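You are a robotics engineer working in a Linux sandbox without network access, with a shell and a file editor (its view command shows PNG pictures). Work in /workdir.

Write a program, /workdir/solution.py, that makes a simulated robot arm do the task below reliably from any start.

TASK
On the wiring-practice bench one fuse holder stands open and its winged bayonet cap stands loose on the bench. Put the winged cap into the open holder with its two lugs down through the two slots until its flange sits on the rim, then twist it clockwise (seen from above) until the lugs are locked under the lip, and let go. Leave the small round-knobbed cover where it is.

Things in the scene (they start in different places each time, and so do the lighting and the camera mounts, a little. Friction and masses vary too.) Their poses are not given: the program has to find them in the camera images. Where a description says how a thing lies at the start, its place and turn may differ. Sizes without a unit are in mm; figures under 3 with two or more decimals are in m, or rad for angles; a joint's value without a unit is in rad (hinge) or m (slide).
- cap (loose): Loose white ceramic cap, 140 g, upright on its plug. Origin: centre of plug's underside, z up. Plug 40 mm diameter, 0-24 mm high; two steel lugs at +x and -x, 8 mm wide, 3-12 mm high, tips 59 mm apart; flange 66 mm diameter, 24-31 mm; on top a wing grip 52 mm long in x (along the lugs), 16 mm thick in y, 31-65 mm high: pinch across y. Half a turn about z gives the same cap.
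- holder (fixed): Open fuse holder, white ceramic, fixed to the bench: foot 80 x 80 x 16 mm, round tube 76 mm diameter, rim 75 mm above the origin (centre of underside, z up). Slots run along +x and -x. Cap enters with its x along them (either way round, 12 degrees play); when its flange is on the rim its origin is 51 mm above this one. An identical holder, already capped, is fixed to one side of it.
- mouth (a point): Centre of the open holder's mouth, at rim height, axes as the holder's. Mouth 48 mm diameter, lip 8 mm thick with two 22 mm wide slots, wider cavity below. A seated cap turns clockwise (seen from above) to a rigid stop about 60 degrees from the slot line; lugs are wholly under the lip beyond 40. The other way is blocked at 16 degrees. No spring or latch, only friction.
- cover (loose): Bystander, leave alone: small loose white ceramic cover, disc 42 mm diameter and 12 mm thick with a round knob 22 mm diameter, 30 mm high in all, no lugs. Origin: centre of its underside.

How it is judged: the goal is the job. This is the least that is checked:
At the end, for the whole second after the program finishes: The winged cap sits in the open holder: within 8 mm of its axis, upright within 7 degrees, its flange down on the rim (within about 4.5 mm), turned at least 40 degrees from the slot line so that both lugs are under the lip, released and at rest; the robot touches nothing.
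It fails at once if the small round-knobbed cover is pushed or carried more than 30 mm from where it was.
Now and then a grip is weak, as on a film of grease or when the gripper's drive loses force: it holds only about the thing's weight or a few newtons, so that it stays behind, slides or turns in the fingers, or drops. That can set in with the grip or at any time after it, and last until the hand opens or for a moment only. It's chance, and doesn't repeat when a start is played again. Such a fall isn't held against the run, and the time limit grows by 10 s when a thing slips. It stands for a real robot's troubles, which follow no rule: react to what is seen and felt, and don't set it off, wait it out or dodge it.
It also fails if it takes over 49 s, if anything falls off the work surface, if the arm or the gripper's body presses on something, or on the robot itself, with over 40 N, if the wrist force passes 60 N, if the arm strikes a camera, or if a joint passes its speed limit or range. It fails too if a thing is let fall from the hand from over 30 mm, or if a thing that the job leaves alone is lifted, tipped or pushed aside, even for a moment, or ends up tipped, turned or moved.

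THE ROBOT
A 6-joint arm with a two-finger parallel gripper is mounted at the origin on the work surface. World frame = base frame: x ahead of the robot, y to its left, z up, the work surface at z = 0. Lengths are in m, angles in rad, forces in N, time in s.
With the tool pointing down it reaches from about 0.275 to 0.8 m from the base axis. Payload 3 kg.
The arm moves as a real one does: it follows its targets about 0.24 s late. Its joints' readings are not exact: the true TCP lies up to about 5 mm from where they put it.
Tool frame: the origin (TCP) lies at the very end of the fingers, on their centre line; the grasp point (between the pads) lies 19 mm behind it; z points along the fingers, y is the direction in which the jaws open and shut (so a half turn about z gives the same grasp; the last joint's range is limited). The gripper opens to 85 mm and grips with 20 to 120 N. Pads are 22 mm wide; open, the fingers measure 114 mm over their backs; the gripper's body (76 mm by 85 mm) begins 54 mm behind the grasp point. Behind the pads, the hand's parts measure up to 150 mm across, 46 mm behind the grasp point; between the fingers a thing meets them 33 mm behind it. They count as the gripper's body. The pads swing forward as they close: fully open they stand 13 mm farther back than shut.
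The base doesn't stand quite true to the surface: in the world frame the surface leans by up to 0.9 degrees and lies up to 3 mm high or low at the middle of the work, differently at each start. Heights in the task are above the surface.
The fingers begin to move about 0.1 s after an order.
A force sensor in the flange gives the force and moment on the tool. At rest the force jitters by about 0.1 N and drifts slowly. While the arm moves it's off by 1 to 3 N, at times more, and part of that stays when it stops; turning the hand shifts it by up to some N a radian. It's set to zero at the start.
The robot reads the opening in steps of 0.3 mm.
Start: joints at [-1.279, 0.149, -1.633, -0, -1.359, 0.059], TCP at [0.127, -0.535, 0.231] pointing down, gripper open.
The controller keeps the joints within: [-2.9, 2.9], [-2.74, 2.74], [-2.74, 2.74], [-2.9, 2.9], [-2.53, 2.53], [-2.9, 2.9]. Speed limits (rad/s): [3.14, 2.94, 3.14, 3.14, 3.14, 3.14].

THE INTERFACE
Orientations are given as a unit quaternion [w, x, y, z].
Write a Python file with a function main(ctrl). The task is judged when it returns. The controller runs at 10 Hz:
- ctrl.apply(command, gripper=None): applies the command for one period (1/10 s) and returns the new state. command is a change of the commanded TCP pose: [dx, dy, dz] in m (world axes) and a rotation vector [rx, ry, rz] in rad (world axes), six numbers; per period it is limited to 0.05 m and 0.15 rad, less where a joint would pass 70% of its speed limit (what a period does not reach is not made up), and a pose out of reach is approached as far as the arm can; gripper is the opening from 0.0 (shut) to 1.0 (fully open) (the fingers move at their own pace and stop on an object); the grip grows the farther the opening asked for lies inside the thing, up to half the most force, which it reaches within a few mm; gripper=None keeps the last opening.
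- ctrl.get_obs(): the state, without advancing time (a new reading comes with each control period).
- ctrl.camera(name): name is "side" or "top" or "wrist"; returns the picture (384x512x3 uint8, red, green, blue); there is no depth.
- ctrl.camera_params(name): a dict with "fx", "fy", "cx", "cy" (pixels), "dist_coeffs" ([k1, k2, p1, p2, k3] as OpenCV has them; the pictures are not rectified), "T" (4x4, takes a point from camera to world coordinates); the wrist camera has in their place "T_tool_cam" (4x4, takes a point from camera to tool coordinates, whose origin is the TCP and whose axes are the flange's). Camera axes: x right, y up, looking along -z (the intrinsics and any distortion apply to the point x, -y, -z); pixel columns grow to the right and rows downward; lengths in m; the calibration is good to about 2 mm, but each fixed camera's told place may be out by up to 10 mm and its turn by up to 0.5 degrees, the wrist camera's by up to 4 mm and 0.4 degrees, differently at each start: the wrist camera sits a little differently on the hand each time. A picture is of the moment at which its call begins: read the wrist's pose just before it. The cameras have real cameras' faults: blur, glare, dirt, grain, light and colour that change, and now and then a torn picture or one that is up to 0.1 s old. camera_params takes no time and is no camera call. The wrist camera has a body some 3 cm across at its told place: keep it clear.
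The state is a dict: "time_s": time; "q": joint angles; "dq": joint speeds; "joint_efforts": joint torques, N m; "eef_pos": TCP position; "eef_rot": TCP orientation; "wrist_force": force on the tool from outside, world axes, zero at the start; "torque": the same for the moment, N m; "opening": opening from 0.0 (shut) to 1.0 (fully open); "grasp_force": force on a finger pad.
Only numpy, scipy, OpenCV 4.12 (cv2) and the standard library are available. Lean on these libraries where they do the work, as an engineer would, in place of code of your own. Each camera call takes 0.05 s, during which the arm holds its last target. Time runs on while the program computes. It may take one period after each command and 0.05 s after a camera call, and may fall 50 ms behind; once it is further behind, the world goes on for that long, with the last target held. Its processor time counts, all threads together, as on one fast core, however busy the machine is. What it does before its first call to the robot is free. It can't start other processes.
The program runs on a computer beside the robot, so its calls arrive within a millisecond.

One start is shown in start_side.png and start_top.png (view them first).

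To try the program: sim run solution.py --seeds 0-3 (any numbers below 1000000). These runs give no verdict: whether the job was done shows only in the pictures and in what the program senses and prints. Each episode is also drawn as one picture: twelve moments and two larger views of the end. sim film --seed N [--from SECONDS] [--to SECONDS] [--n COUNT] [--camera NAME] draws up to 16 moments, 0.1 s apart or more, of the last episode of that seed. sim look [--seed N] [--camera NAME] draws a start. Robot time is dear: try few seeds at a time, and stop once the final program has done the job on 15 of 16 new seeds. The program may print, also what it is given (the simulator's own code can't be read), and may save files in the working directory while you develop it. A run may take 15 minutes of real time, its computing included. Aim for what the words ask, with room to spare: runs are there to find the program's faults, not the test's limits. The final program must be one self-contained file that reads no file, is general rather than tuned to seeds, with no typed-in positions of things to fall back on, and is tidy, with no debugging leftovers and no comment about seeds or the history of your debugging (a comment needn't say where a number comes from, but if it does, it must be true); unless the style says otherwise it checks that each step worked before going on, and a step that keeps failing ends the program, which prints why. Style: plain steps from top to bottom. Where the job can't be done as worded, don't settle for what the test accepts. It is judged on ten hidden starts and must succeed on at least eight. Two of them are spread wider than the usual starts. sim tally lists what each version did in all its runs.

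View /workdir/start_side.png

View /workdir/start_top.png

```bash
cd /workdir; ls -la; sim --help; nproc; python3 -c "import numpy,scipy,cv2;print(numpy.__version__,scipy.__version__,cv2.__version__)"
```

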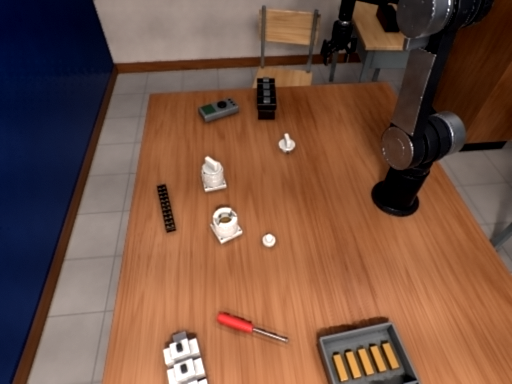

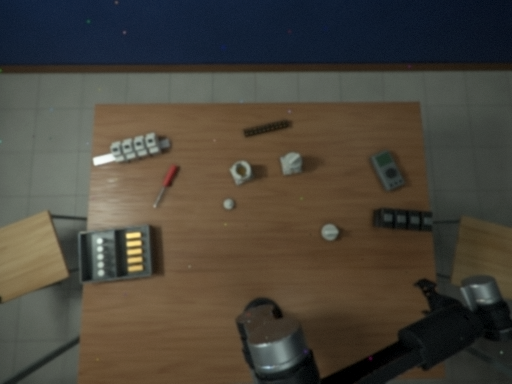

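```text
total 472
drwxr-xr-x  3 agent agent   4096 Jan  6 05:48 .
drwxr-xr-x 23 root  root    4096 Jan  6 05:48 ..
drwxr-xr-x  2 agent agent   4096 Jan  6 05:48 pics
-rw-r--r--  1 agent agent 236252 Jan  1  1970 start_side.png
-rw-r--r--  1 agent agent 233294 Jan  1  1970 start_top.png
usage: sim [-h] {run,look,film,tally} ...

positional arguments:
  {run,look,film,tally}

options:
  -h, --help            show this help message and exit
4
2.3.5 1.16.1 4.12.0
```

```bash
cd /workdir; sim run --help; sim look --help; sim film --help; sim tally --help; ls pics; for s in 0 1 2 3 4 5 6 7; do sim look --seed $s --camera top; done; sim look --seed 0 --camera wrist
```

```text
usage: sim run [-h] [--seeds SEEDS] [--film] program

positional arguments:
  program

options:
  -h, --help     show this help message and exit
  --seeds SEEDS
  --film
usage: sim look [-h] [--seed SEED] [--camera CAMERA]

options:
  -h, --help       show this help message and exit
  --seed SEED
  --camera CAMERA
usage: sim film [-h] [--seed SEED] [--from START] [--to STOP] [--n N]
                [--camera CAMERA]

options:
  -h, --help       show this help message and exit
  --seed SEED
  --from START
  --to STOP
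  --n N
  --camera CAMERA
usage: sim tally [-h] [program]

positional arguments:
  program

options:
  -h, --help  show this help message and exit
picture: /workdir/pics/look_1.png
picture: /workdir/pics/look_2.png
picture: /workdir/pics/look_3.png
picture: /workdir/pics/look_4.png
picture: /workdir/pics/look_5.png
picture: /workdir/pics/look_6.png
picture: /workdir/pics/look_7.png
picture: /workdir/pics/look_8.png
picture: /workdir/pics/look_9.png
```

```bash
cd /workdir; python3 -c "
import cv2,numpy as np
im=[cv2.imread(f'pics/look_{i}.png') for i in range(1,10)]
print([i.shape for i in im])
cv2.imwrite('m.png',np.vstack([np.hstack(im[i:i+3]) for i in (0,3,6)]))"
```

View /workdir/m.png

```text
[(384, 512, 3), (384, 512, 3), (384, 512, 3), (384, 512, 3), (384, 512, 3), (384, 512, 3), (384, 512, 3), (384, 512, 3), (384, 512, 3)]
```

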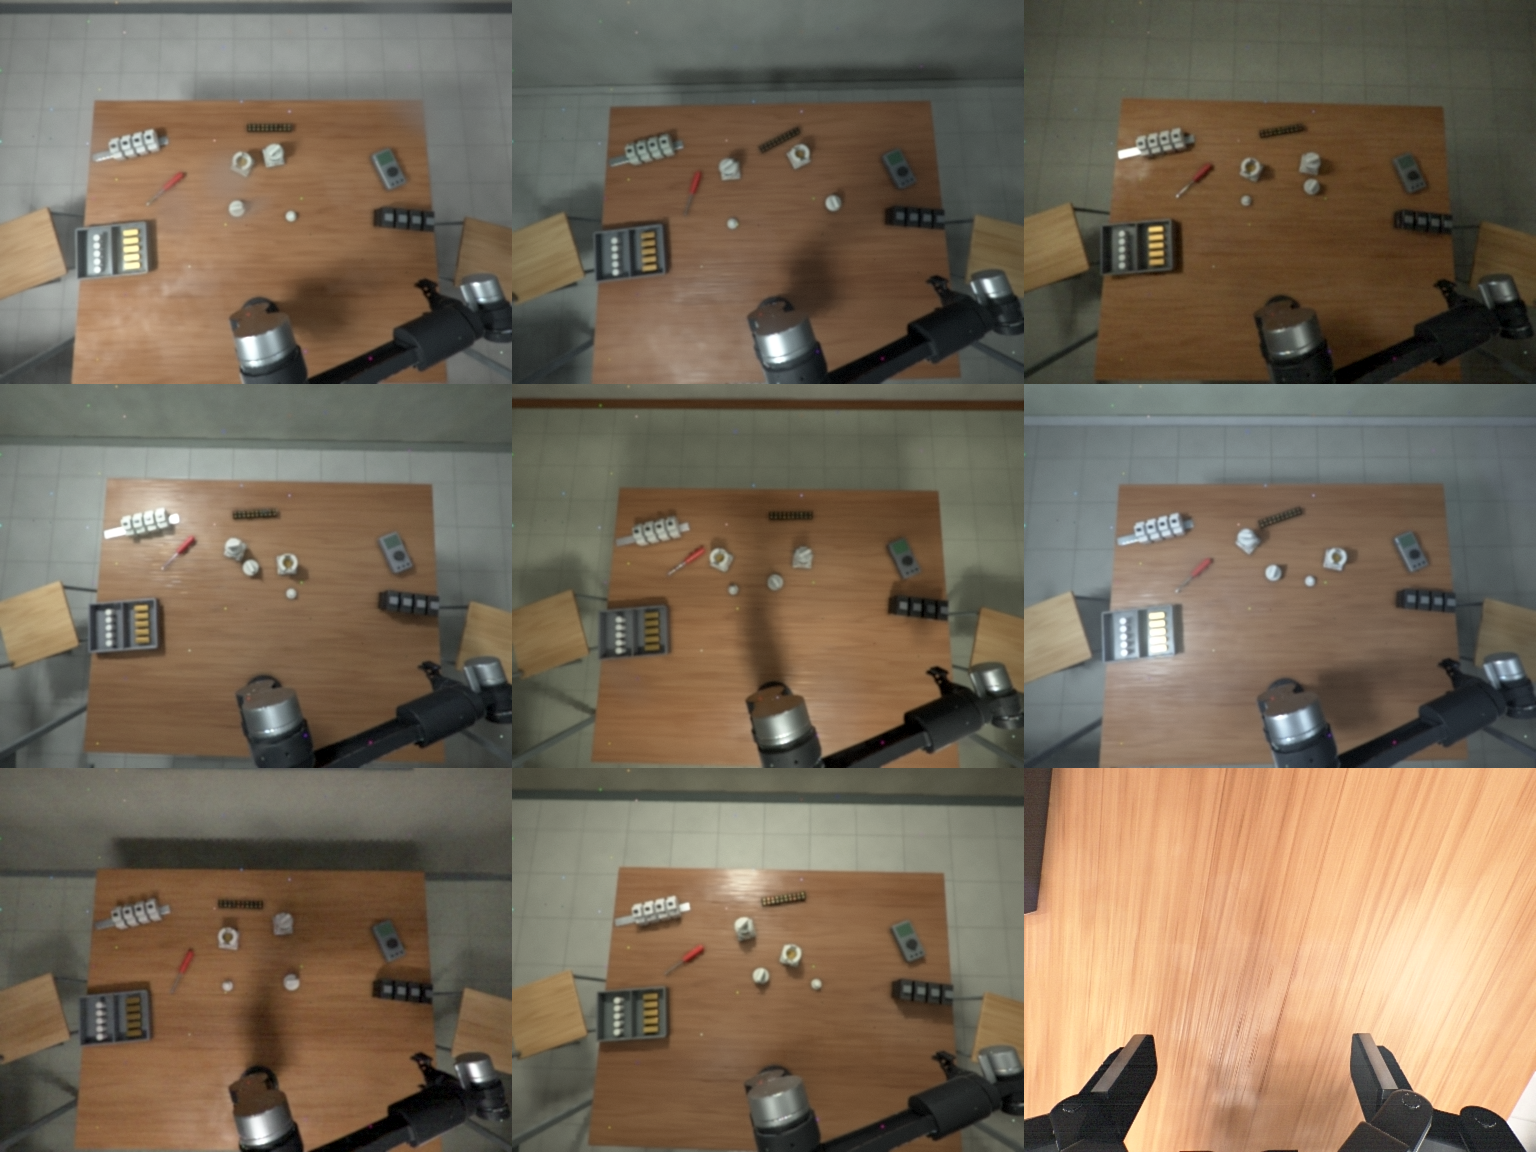

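```bash
cd /workdir; mkdir -p data; cat > probe0.py <<'E'
import numpy as np, cv2, pickle
def main(ctrl):
    np.set_printoptions(precision=4,suppress=True)
    print(ctrl.get_obs())
    d={}
    for n in ("side","top","wrist"):
        print(n,ctrl.camera_params(n))
        d[n]=(ctrl.camera(n),ctrl.camera_params(n))
    pickle.dump(d,open('data/p0.pkl','wb'))
E
sim run probe0.py --seeds 0; ls data pics
```

```text
seed 0: ran (1.45 s)
  peaks (forces smoothed over 0.04 s; joint_speed as a share of its limit): {'wrist_N': 0.02, 'joint_speed': 0.0}
  printed:
    {'time_s': 0.0, 'q': array([-1.2791,  0.1496, -1.6335,  0.0001, -1.3595,  0.0588]), 'dq': array([ 0.0012, -0.0012, -0.0026, -0.0013, -0.0038, -0.0003]), 'joint_efforts': array([ -0.0753, -34.2941,  20.1853,  -0.7054,   0.0053,   0.0056]), 'eef_pos': array([ 0.1268, -0.5349,  0.2308]), 'eef_rot': array([-0.0003,  0.7845, -0.6202, -0.0004]), 'wrist_force': array([0., 0., 0.]), 'torque': array([-0.0001, -0.0009,  0.0006]), 'grasp_force': 0.0, 'opening': 1.0002927400468384}
    side {'fx': 342.1653333333333, 'fy': 342.1653333333333, 'cx': 255.5, 'cy': 191.5, 'dist_coeffs': array([-0.05,  0.06,  0.  ,  0.  ,  0.  ]), 'T': array([[-0.9962, -0.0538,  0.0678,  0.5823],
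           [ 0.0845, -0.7739,  0.6277,  0.7189],
           [ 0.0186,  0.631 ,  0.7755,  0.9551],
           [ 0.    ,  0.    ,  0.    ,  1.    ]])}
    top {'fx': 279.46666666666664, 'fy': 279.46666666666664, 'cx': 258.61466666666666, 'cy': 194.7, 'dist_coeffs': array([0., 0., 0., 0., 0.]), 'T': array([[-0.0102,  0.9911, -0.133 ,  0.3558],
           [-0.9999, -0.011 , -0.0053, -0.005 ],
           [-0.0067,  0.1329,  0.9911,  1.2083],
           [ 0.    ,  0.    ,  0.    ,  1.    ]])}
    wrist {'fx': 337.7066666666667, 'fy': 337.7066666666667, 'cx': 253.15333333333334, 'cy': 191.60666666666665, 'dist_coeffs': array([0.043, 0.   , 0.   , 0.   , 0.   ]), 'T_tool_cam': array([[-0.0004,  0.9446,  0.3283,  0.0857],
           [ 1.    ,  0.0006, -0.0007,  0.0122],
           [-0.0009,  0.3283, -0.9446, -0.1428],
           [ 0.    ,  0.    ,  0.    ,  1.    ]])}
1 run
data:
p0.pkl

pics:
look_1.png
look_2.png
look_3.png
look_4.png
look_5.png
look_6.png
look_7.png
look_8.png
look_9.png
```

```bash
cd /workdir; python3 -c "
import cv2,numpy as np
im=[cv2.resize(cv2.imread(f'pics/look_{i}.png')[110:260,170:370],None,fx=2.5,fy=2.5,interpolation=cv2.INTER_CUBIC) for i in range(1,9)]
im.append(im[0]*0)
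cv2.imwrite('m.png',np.vstack([np.hstack(im[i:i+3]) for i in (0,3,6)]))"
```

View /workdir/m.png

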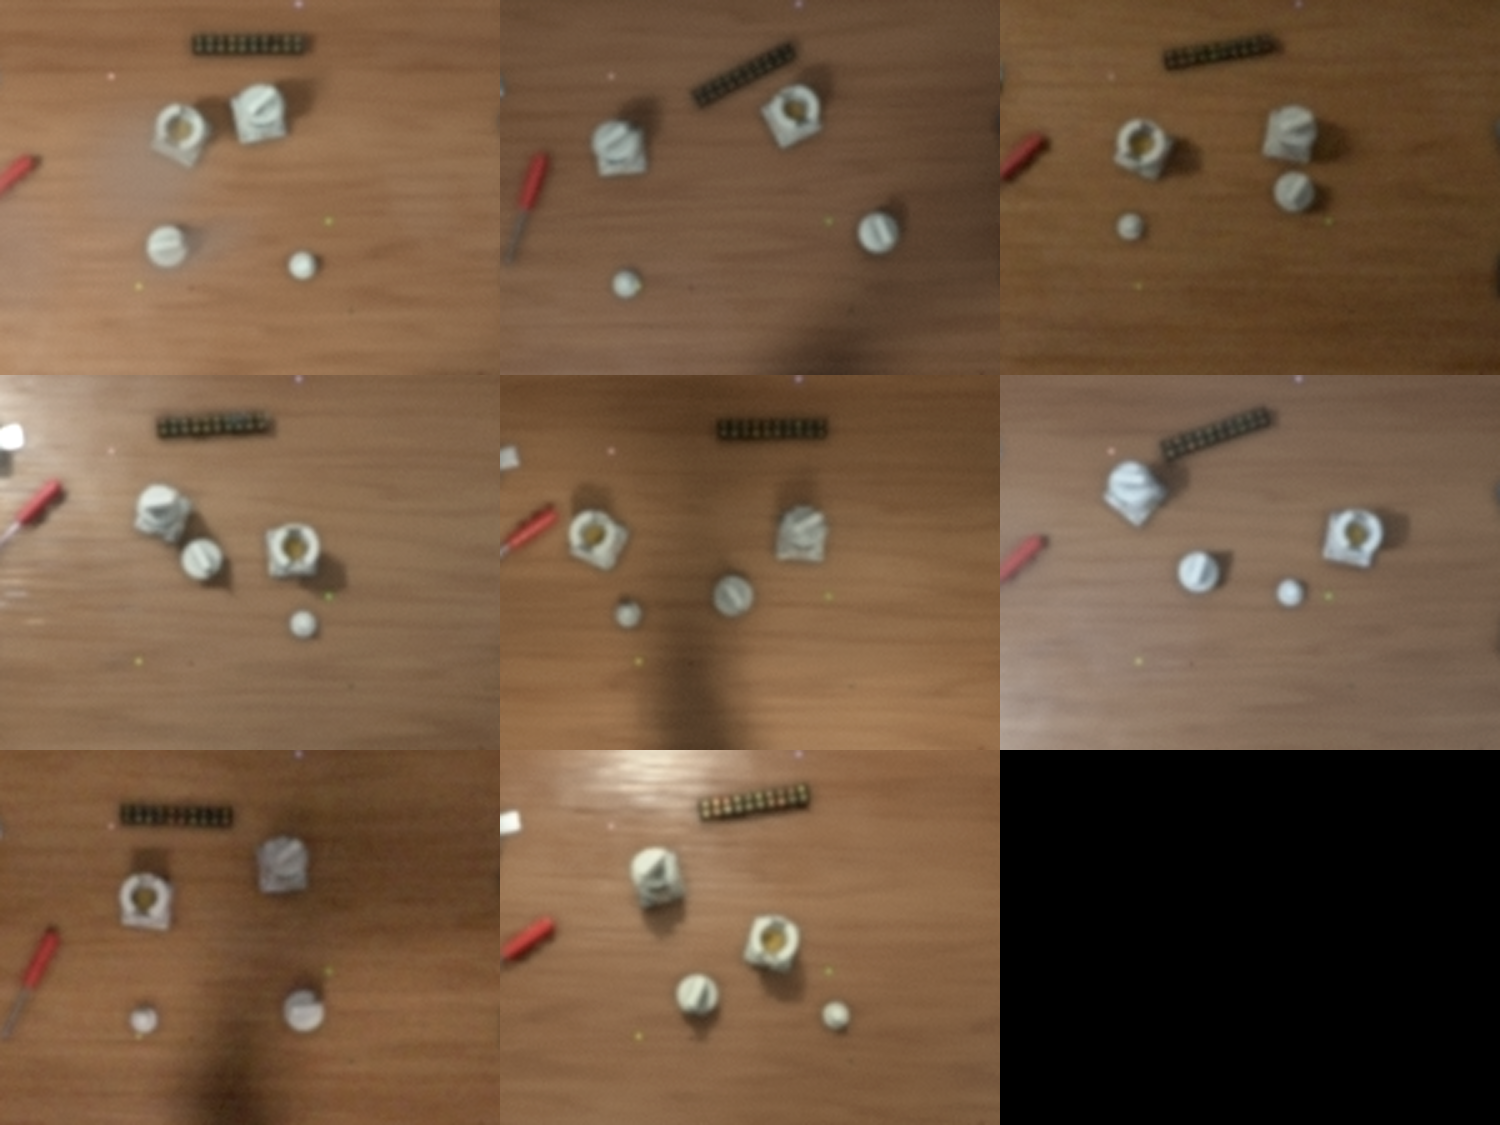

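```bash
cd /workdir; for s in $(seq 8 39); do sim look --seed $s --camera top >/dev/null; done; ls pics | wc -l
for s in $(seq 0 7); do cp pics/look_$((s+1)).png data/top_$s.png; done; for s in $(seq 8 39); do cp pics/look_$((s+2)).png data/top_$s.png; done
cat > top.py <<'E'
import numpy as np, cv2, pickle
P=pickle.load(open('data/p0.pkl','rb'))['top'][1]
def project(pts,cam,T):
    c=(pts-T[:3,3])@T[:3,:3]
    x,y=c[...,0]/-c[...,2],c[...,1]/c[...,2]
    k1,k2,p1,p2,k3=cam['dist_coeffs'];r2=x*x+y*y
    g=1+r2*(k1+r2*(k2+r2*k3))
    return np.stack([cam['fx']*x*g+cam['cx'],cam['fy']*y*g+cam['cy']],-1)
STEP=0.003
X,Y=np.meshgrid(np.arange(0.15,0.85,STEP),np.arange(-0.5,0.5,STEP),indexing='ij')
def plan(im,z):
    uv=project(np.dstack([X,Y,X*0+z]),P,P['T']).astype(np.float32)
    return cv2.remap(im,uv,None,cv2.INTER_LINEAR)
def white(im):
    f=cv2.GaussianBlur(im,(0,0),0.7).astype(np.float32)+4
    ratio=np.clip(f[...,2]/f[...,0]*160,0,255).astype(np.uint8)
    bg=cv2.medianBlur(ratio,51).astype(np.float32)
    blue=f[...,2]/(cv2.medianBlur(im[...,2].copy(),51)+4.)
    return np.clip((ratio-bg)/np.maximum(155-bg,25),0,1)*np.clip((blue-1)/0.3,0,1)
def ring(w,a,b):
    n=int(b/STEP)+1;r=np.hypot(*np.mgrid[-n:n+1,-n:n+1])*STEP
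    k=((r>=a)&(r<b)).astype(np.float32)
    return cv2.filter2D(w,-1,k/k.sum())
def peaks(s,n=3):
    s=s.copy();o=[]
    for _ in range(n):
        i=np.unravel_index(s.argmax(),s.shape);o.append((X[i],Y[i],s[i]));s[np.hypot(X-X[i],Y-Y[i])<0.06]=-9
    return o
tiles=[]
for s in range(40):
    im=cv2.imread(f'data/top_{s}.png')[...,::-1].copy()
    w=white(im).astype(np.float32)
    wc=plan(w,0.03);wh=plan(w,0.075)
    cap=np.minimum(ring(wc,0,0.02),ring(wc,0.022,0.031))-2*ring(wc,0.038,0.05)
    hol=ring(wh,0.026,0.036)-ring(wh,0,0.014)-ring(wh,0.06,0.075)
    pc,ph=peaks(cap),peaks(hol)
    print(s,np.round(pc[0],3),np.round(pc[1][2],2),np.round(ph[0],3),np.round(ph[1][2],2))
    t=plan(im,0.05)[...,::-1].copy()
    for p,c in((pc[0],(0,255,0)),(ph[0],(255,0,0))):
        cv2.circle(t,(int((p[1]+.5)/STEP),int((p[0]-.15)/STEP)),20,c,1)
    tiles.append(t[::-1,::-1])
cv2.imwrite('m.png',np.vstack([np.hstack(tiles[i:i+5]) for i in range(0,40,5)]))
E
python3 top.py
```

View /workdir/m.png

```text
41
0 [0.456 0.097 0.726] 0.29 [0.648 0.073 0.786] 0.59
1 [ 0.477 -0.26   0.886] 0.3 [ 0.678 -0.122  0.886] 0.35
2 [ 0.549 -0.119  0.72 ] 0.31 [0.624 0.136 0.779] 0.29
3 [0.564 0.037 0.867] 0.36 [ 0.573 -0.116  0.902] 0.43
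4 [ 0.501 -0.017  0.707] 0.22 [0.597 0.214 0.764] 0.27
5 [0.54  0.046 0.912] 0.35 [ 0.594 -0.221  0.888] 0.22
6 [ 0.429 -0.134  0.686] 0.33 [0.615 0.13  0.805] 0.42
7 [0.462 0.046 0.66 ] 0.24 [ 0.543 -0.083  0.732] 0.35
8 [0.522 0.214 0.792] 0.26 [0.684 0.136 0.888] 0.4
9 [ 0.444 -0.08   0.805] 0.3 [0.549 0.007 0.907] 0.23
10 [ 0.429 -0.188  0.822] 0.28 [0.621 0.079 0.913] 0.32
11 [ 0.438 -0.257  0.721] 0.34 [0.693 0.097 0.76 ] 0.23
12 [0.522 0.163 0.77 ] 0.25 [ 0.534 -0.104  0.822] 0.29
13 [0.504 0.172 0.746] 0.24 [ 0.621 -0.209  0.81 ] 0.34
14 [0.594 0.232 0.857] 0.29 [ 0.717 -0.041  0.868] 0.34
15 [ 0.435 -0.176  0.673] 0.3 [0.597 0.109 0.72 ] 0.19
16 [0.516 0.133 0.654] 0.2 [ 0.543 -0.095  0.683] 0.21
17 [0.411 0.223 0.798] 0.31 [0.6   0.115 0.959] 0.3
18 [ 0.474 -0.035  0.795] 0.27 [ 0.597 -0.179  0.879] 0.38
19 [ 0.465 -0.083  0.717] 0.23 [ 0.693 -0.032  0.789] 0.24
20 [0.501 0.214 0.875] 0.3 [ 0.573 -0.167  0.972] 0.54
21 [0.513 0.13  0.631] 0.24 [0.609 0.088 0.565] 0.56
22 [ 0.432 -0.296  0.683] 0.31 [ 0.717 -0.059  0.692] 0.38
23 [ 0.558 -0.074  0.659] 0.22 [0.582 0.136 0.751] 0.31
24 [0.501 0.1   0.629] 0.22 [ 0.585 -0.107  0.745] 0.3
25 [0.516 0.205 0.721] 0.39 [ 0.516 -0.014  0.808] 0.25
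26 [ 0.453 -0.212  0.917] 0.33 [0.666 0.13  0.951] 0.33
27 [0.477 0.211 0.682] 0.23 [ 0.663 -0.182  0.697] 0.36
28 [0.561 0.214 0.692] 0.22 [0.6   0.067 0.755] 0.36
29 [ 0.453 -0.146  0.536] 0.17 [0.495 0.127 0.562] 0.25
30 [0.372 0.193 0.843] 0.3 [0.633 0.169 0.935] 0.25
31 [ 0.513 -0.107  0.776] 0.34 [ 0.675 -0.14   0.794] 0.64
32 [0.444 0.151 0.801] 0.32 [ 0.72  -0.02   0.822] 0.41
33 [0.564 0.181 0.675] 0.24 [ 0.6   -0.167  0.755] 0.29
34 [0.528 0.151 0.538] 0.2 [0.612 0.079 0.572] 0.14
35 [0.522 0.082 0.632] 0.22 [ 0.57  -0.296  0.755] 0.23
36 [0.45  0.214 0.738] 0.45 [0.645 0.025 0.767] 0.65
37 [0.396 0.229 0.801] 0.26 [ 0.501 -0.227  0.91 ] 0.22
38 [0.552 0.031 0.634] 0.23 [0.657 0.175 0.755] 0.28
39 [ 0.477 -0.206  0.648] 0.28 [ 0.573 -0.014  0.952] 0.31
```

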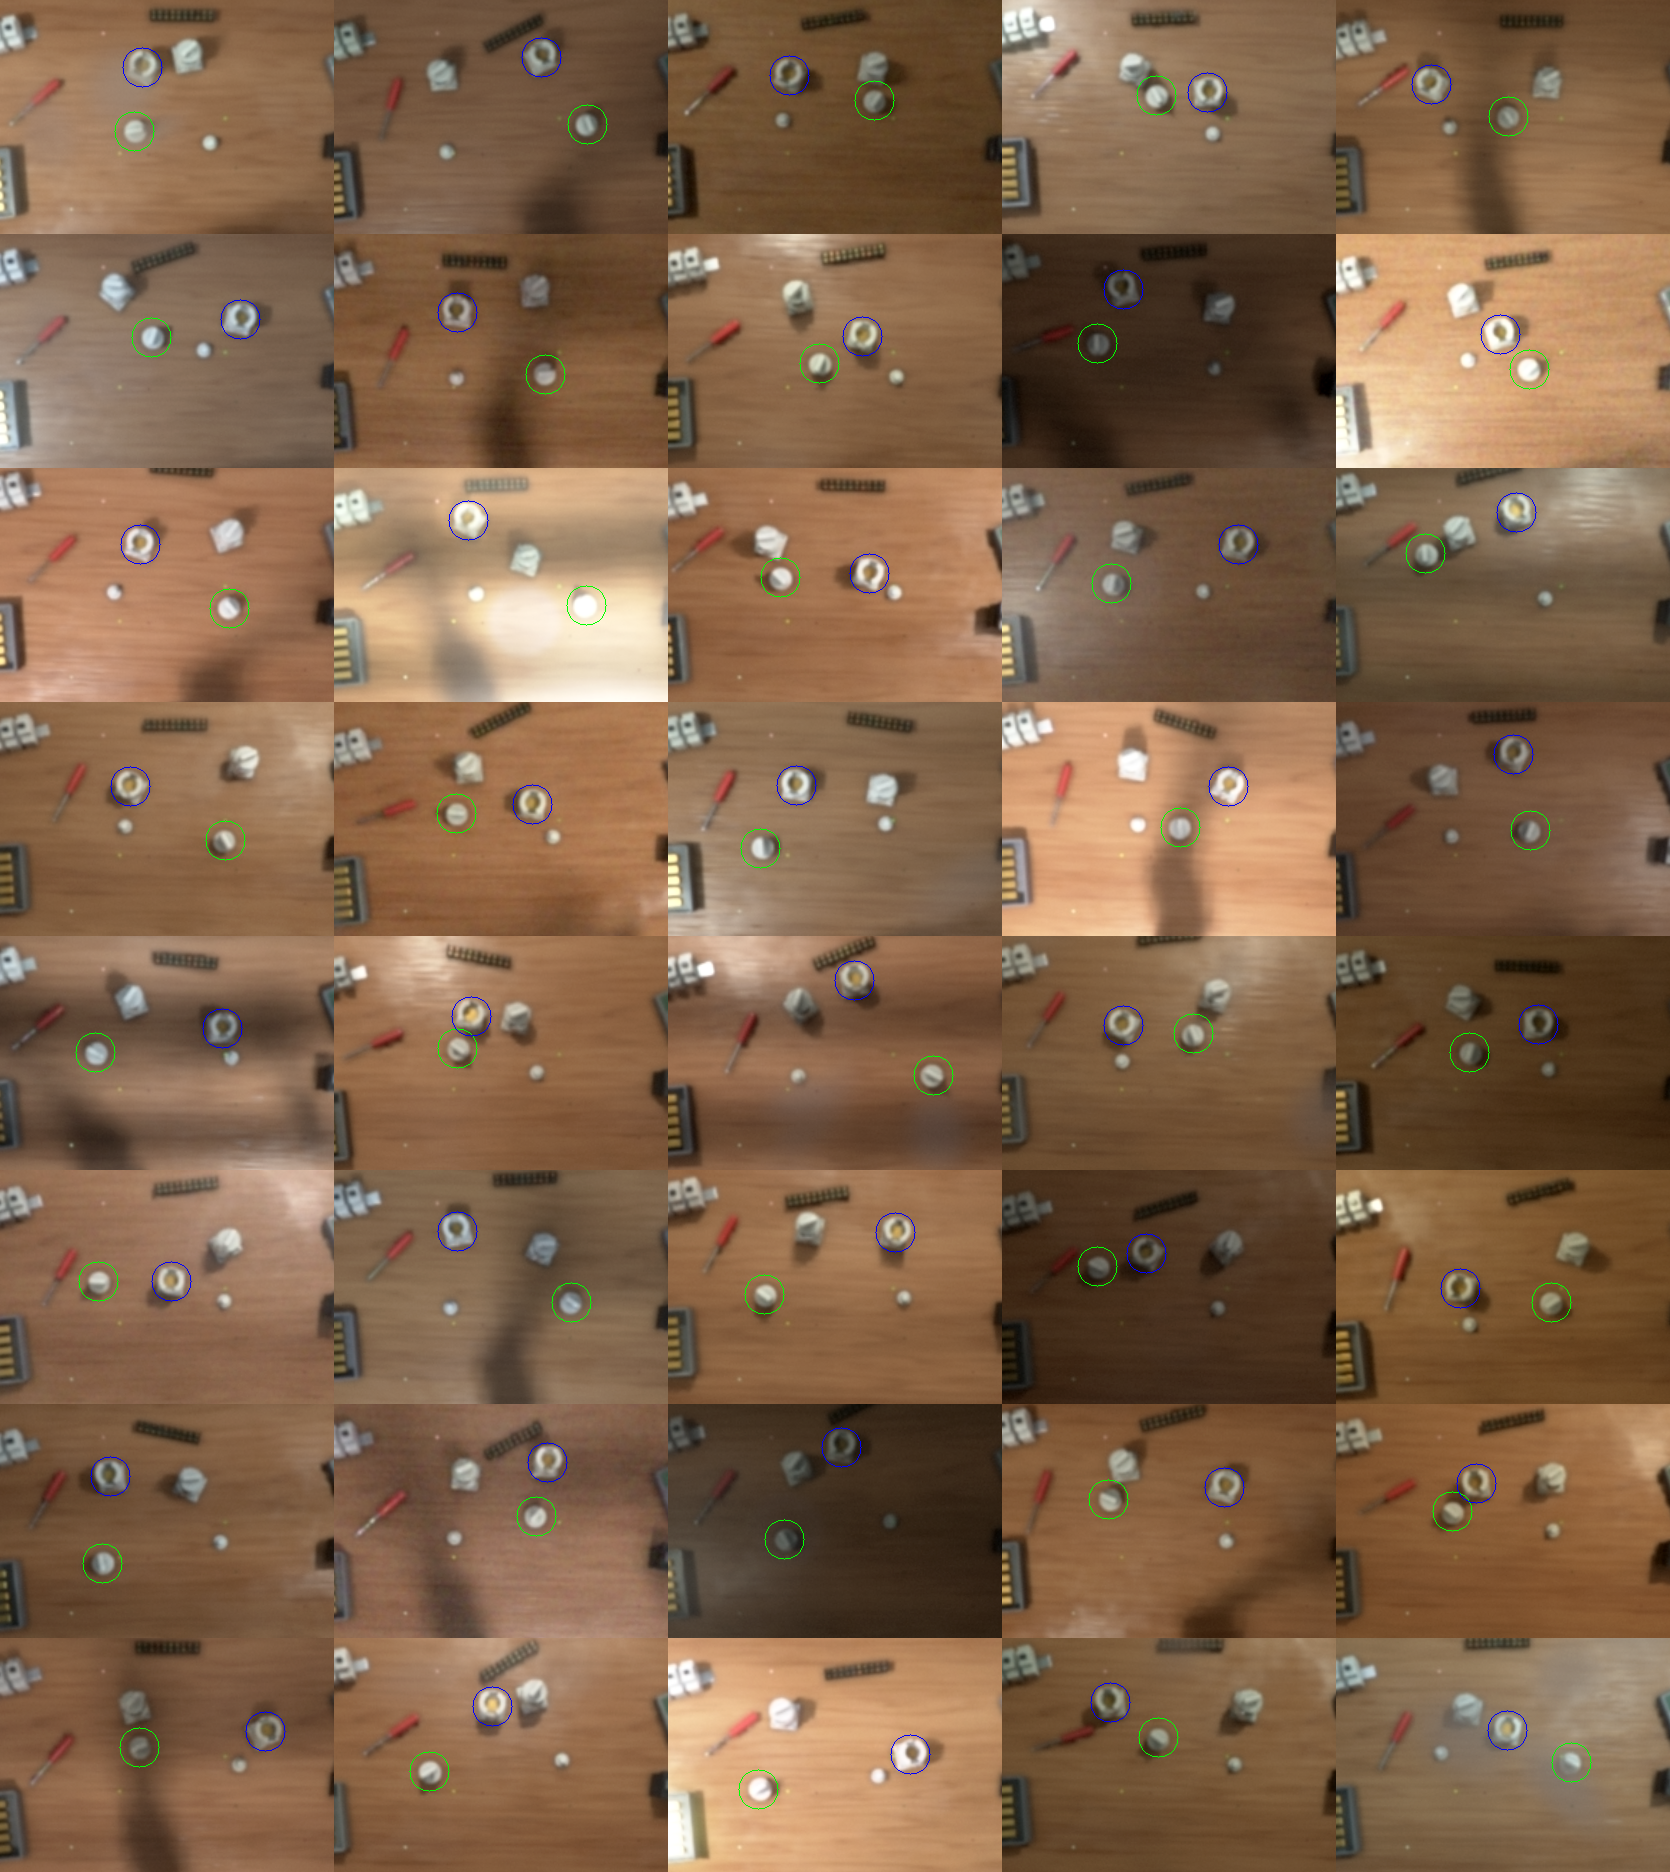

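```bash
cd /workdir; cat > probe1.py <<'E'
import numpy as np, cv2, pickle, time
from scipy.spatial.transform import Rotation as Rot
src=open('top.py').read().split('tiles=[]')[0]
def down(yaw): return Rot.from_euler('z',yaw)*Rot.from_euler('x',np.pi)
def main(ctrl):
    g={};exec(src,g);g['P']=ctrl.camera_params('top')
    im=ctrl.camera('top');w=g['white'](im).astype(np.float32);ring=g['ring']
    wc=g['plan'](w,0.03);wh=g['plan'](w,0.075)
    cap=g['peaks'](np.minimum(ring(wc,0,0.02),ring(wc,0.022,0.031))-2*ring(wc,0.038,0.05))[0]
    hol=g['peaks'](ring(wh,0.026,0.036)-ring(wh,0,0.014)-ring(wh,0.06,0.075))[0]
    o=ctrl.get_obs();S=dict(p=o['eef_pos'].copy(),R=Rot.from_quat(o['eef_rot'],scalar_first=True))
    log=[];views=[]
    def move(p,yaw,v=0.4,settle=5):
        p=np.array(p);d=p-S['p'];r=(down(yaw)*S['R'].inv()).as_rotvec()
        n=int(np.ceil(max(np.linalg.norm(d)/v*15,np.linalg.norm(r)/0.14*1.5,3)))
        s=np.linspace(0,1,n+1);s=np.diff(s*s*(3-2*s))
        for k in list(s)+[0]*settle:
            log.append(ctrl.apply(np.r_[d*k,r*k]))
        S['p']=p;S['R']=down(yaw)
        print(round(log[-1]['time_s'],2),np.round((log[-1]['eef_pos']-p)*1000,1),np.round(log[-1]['q'],2),np.round(log[-1]['wrist_force'],2))
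    def view(tag,xy,yaw,z,back):
        move([xy[0]-back*np.cos(yaw),xy[1]-back*np.sin(yaw),z],yaw)
        o=ctrl.get_obs();views.append((tag,xy[:2],o,ctrl.camera('wrist')))
    view('holder',hol,0,0.16,0.04)
    view('holder',hol,1.0,0.15,0.06)
    view('cap',cap,1.0,0.15,0.03)
    view('cap',cap,-0.3,0.14,0.01)
    pickle.dump(dict(views=views,cam=ctrl.camera_params('wrist'),log=log,top=(im,g['P']),side=(ctrl.camera('side'),ctrl.camera_params('side'))),open('data/v_%d_%d.pkl'%(cap[0]*1000,cap[1]*1000),'wb'))
E
for s in 2 8 11 21; do sim run probe1.py --seeds $s; done
python3 -c "
import cv2,numpy as np,pickle,glob
cv2.imwrite('m.png',np.vstack([np.hstack([v[3][...,::-1] for v in pickle.load(open(f,'rb'))['views']]) for f in sorted(glob.glob('data/v_*'))]))"
```

View /workdir/m.png

```text
seed 2: ran (10.2 s)
  peaks (forces smoothed over 0.04 s; joint_speed as a share of its limit): {'wrist_N': 0.92, 'joint_speed': 0.43}
  printed:
    3.65 [-0.3 -0.6  0.7] [ 0.29  0.34 -1.56  0.   -1.25  0.3 ] [-0.22  0.69  0.37]
    5.3 [0.2 1.6 1.8] [ 0.21  0.34 -1.57  0.   -1.23 -0.79] [-1.93  2.26 -0.16]
    6.85 [0.  0.4 0.2] [-0.2   0.24 -1.7   0.   -1.21 -1.2 ] [-0.9   1.78  0.03]
    8.8 [ 0.1 -1.6  1.9] [-0.15  0.24 -1.71  0.   -1.18  0.15] [0.49 0.24 0.06]
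seed 2 drawn, picture: /workdir/pics/film_2_2.png
1 run
seed 8: ran (10.0 s)
  peaks (forces smoothed over 0.04 s; joint_speed as a share of its limit): {'wrist_N': 1.26, 'joint_speed': 0.43}
  printed:
    3.75 [-0.4 -0.6  0.7] [ 0.26  0.45 -1.41  0.   -1.28  0.26] [ 6.05  0.67 -0.38]
    5.4 [0.2 1.6 1.8] [ 0.18  0.46 -1.42  0.   -1.27 -0.82] [ 6.59  4.49 -0.12]
    6.65 [ 1.4 -1.8 -0.1] [ 0.41  0.14 -1.81  0.   -1.19 -0.59] [ 6.92  4.26 -0.43]
    8.6 [-0.8 -0.4  0.7] [ 0.46  0.19 -1.77  0.   -1.18  0.75] [ 3.95 -0.45  0.55]
seed 8 drawn, picture: /workdir/pics/film_3_8.png
1 run
seed 11: ran (10.9 s)
  peaks (forces smoothed over 0.04 s; joint_speed as a share of its limit): {'wrist_N': 0.78, 'joint_speed': 0.44}
  printed:
    3.75 [-0.3 -0.6  0.7] [ 0.24  0.47 -1.39  0.   -1.29  0.24] [1.72 0.64 0.15]
    5.4 [0.2 1.6 1.6] [ 0.16  0.48 -1.39  0.   -1.27 -0.84] [1.7  2.61 0.76]
    7.55 [0.3 0.1 0.3] [-0.51  0.06 -1.9   0.   -1.18 -1.51] [1.65 2.08 0.59]
    9.5 [-0.6 -1.4  0.5] [-0.46  0.04 -1.94  0.   -1.16 -0.16] [ 1.3  -0.04 -0.08]
seed 11 drawn, picture: /workdir/pics/film_4_11.png
1 run
seed 21: ran (9.5 s)
  peaks (forces smoothed over 0.04 s; joint_speed as a share of its limit): {'wrist_N': 1.57, 'joint_speed': 0.43}
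  printed:
    3.55 [-0.2 -0.6  0.7] [ 0.2   0.31 -1.59  0.   -1.24  0.2 ] [-1.36  0.99 -0.1 ]
    5.2 [0.3 1.5 1.7] [ 0.12  0.32 -1.59  0.   -1.23 -0.88] [-1.51 -0.08  0.21]
    6.15 [ 1.7 -2.3 -0. ] [ 0.26  0.15 -1.81  0.   -1.19 -0.74] [-1.89 -0.58  0.53]
    8.1 [-0.7 -0.4  0.7] [ 0.31  0.18 -1.79  0.   -1.17  0.61] [-1.27  0.52 -0.12]
seed 21 drawn, picture: /workdir/pics/film_5_21.png
1 run
```

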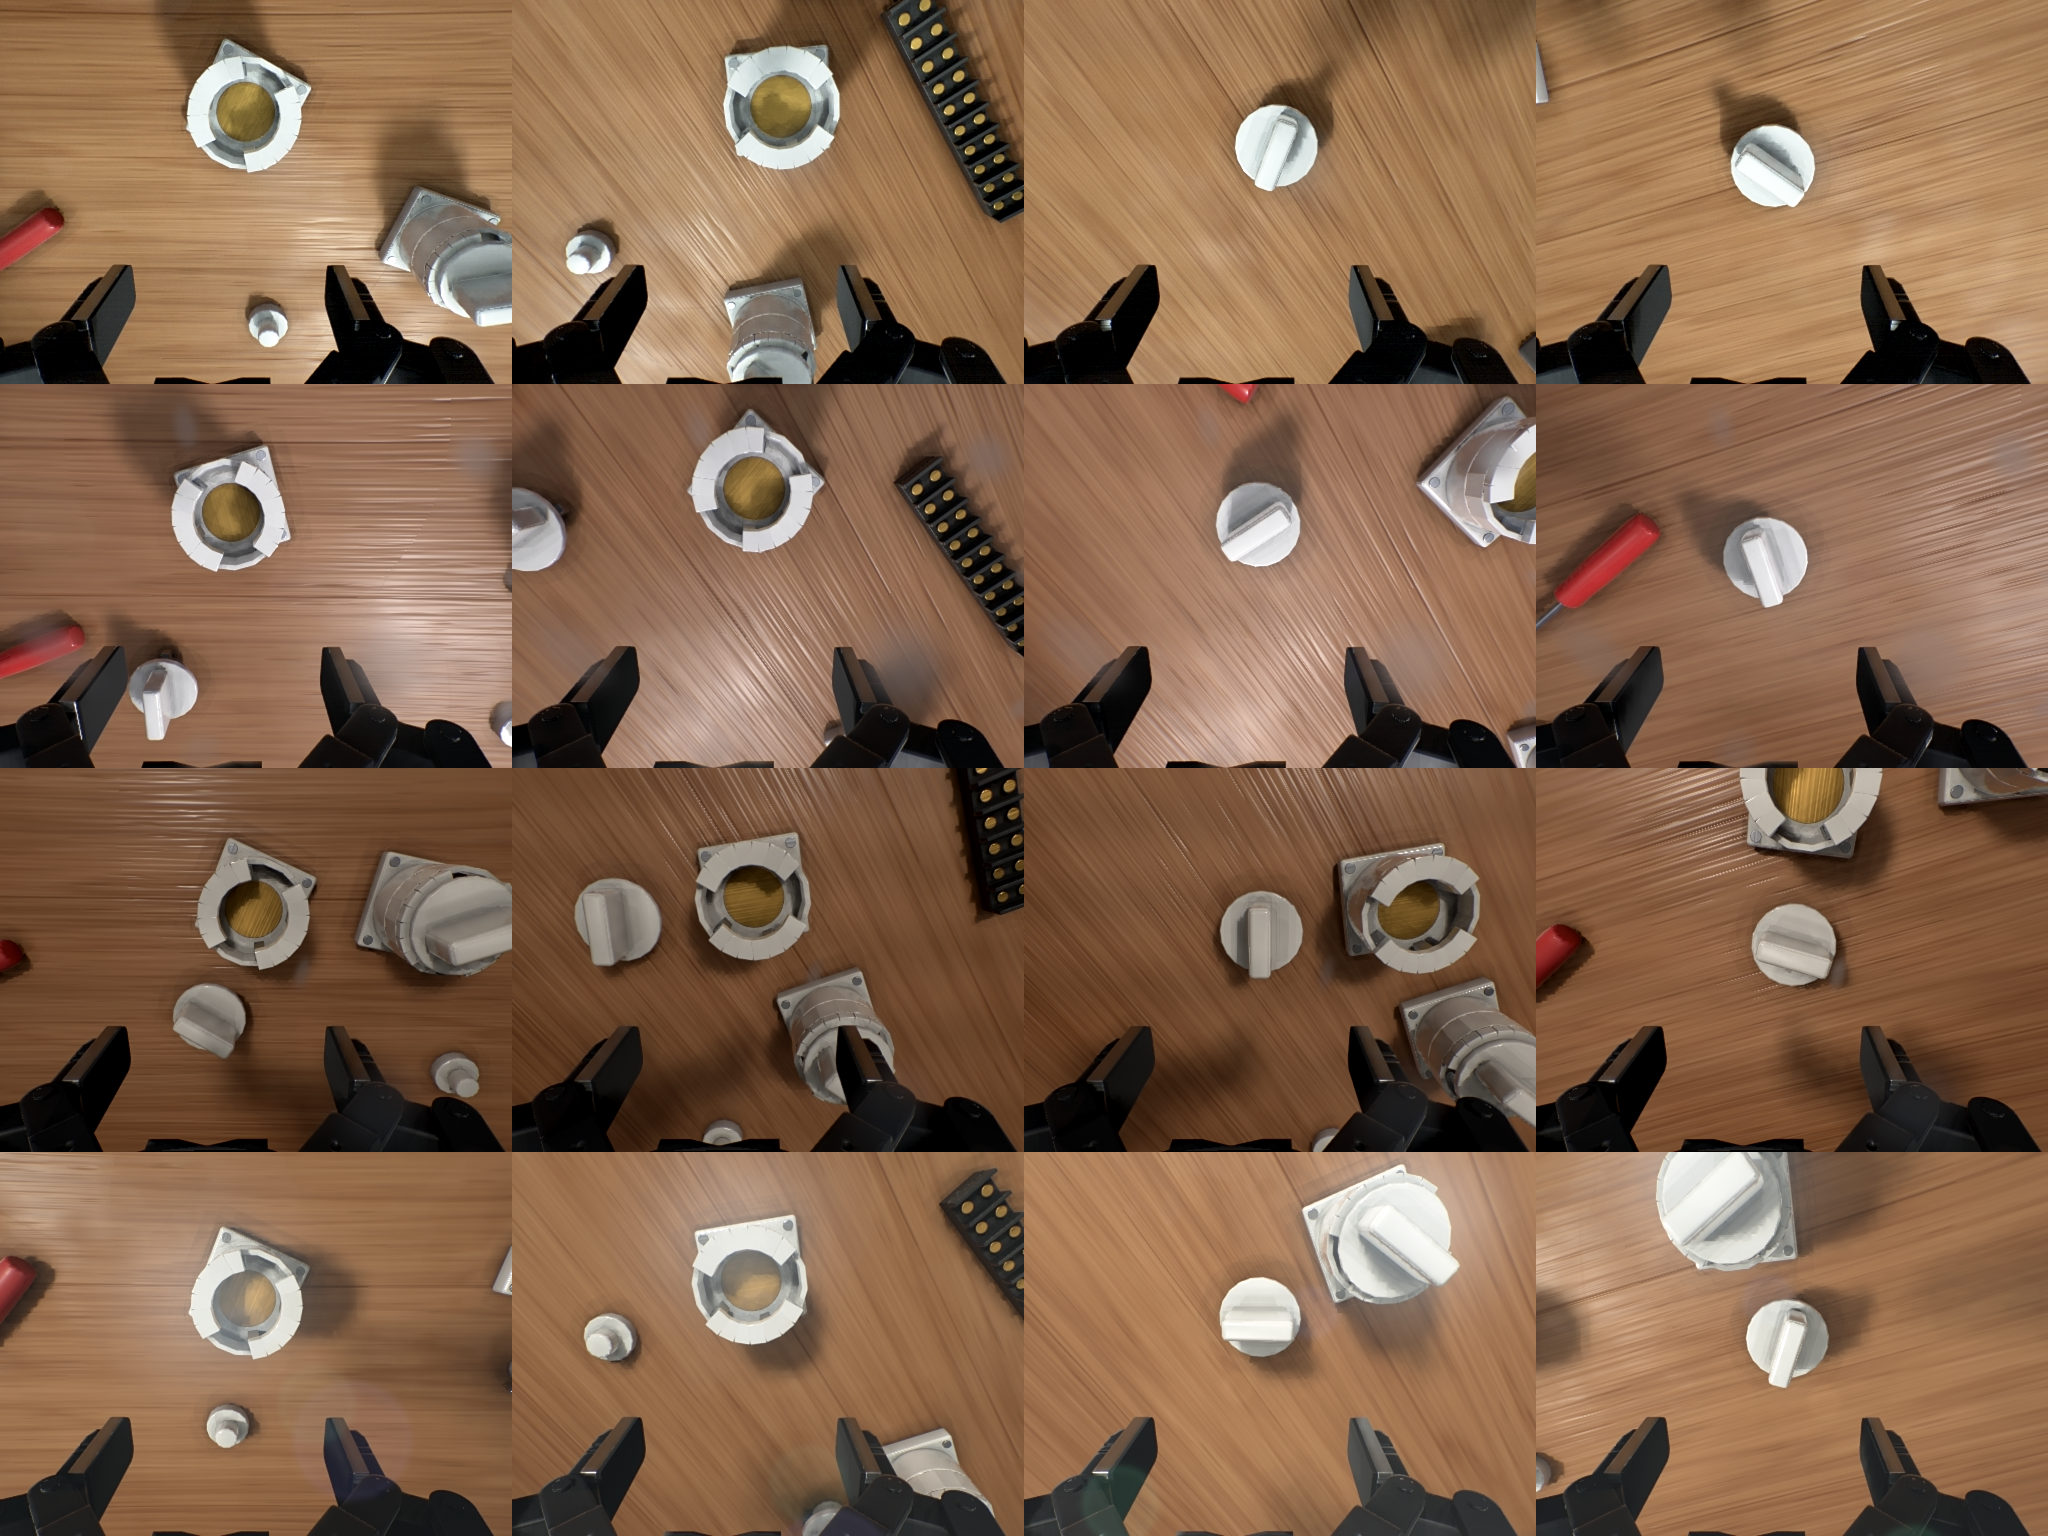

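```bash
cd /workdir; cat > rect.py <<'E'
import cv2,numpy as np,pickle,glob
from scipy.spatial.transform import Rotation as Rot
exec(open('top.py').read().split('STEP=')[0])
rows=[]
for f in sorted(glob.glob('data/v_*')):
    d=pickle.load(open(f,'rb'));r=[]
    for tag,xy,o,im in d['views']:
        T=np.eye(4);T[:3,:3]=Rot.from_quat(o['eef_rot'],scalar_first=True).as_matrix();T[:3,3]=o['eef_pos'];T=T@d['cam']['T_tool_cam']
        g=np.arange(-240,240)*0.00025
        X,Y=np.meshgrid(xy[0]-g,xy[1]-g,indexing='ij')
        uv=project(np.dstack([X,Y,X*0+(0.075 if tag=='holder' else 0.065)]),d['cam'],T).astype(np.float32)
        r.append(cv2.remap(im,uv,None,cv2.INTER_CUBIC)[...,::-1])
    rows.append(np.hstack(r))
cv2.imwrite('m.png',np.vstack(rows))
E
python3 rect.py
```

View /workdir/m.png

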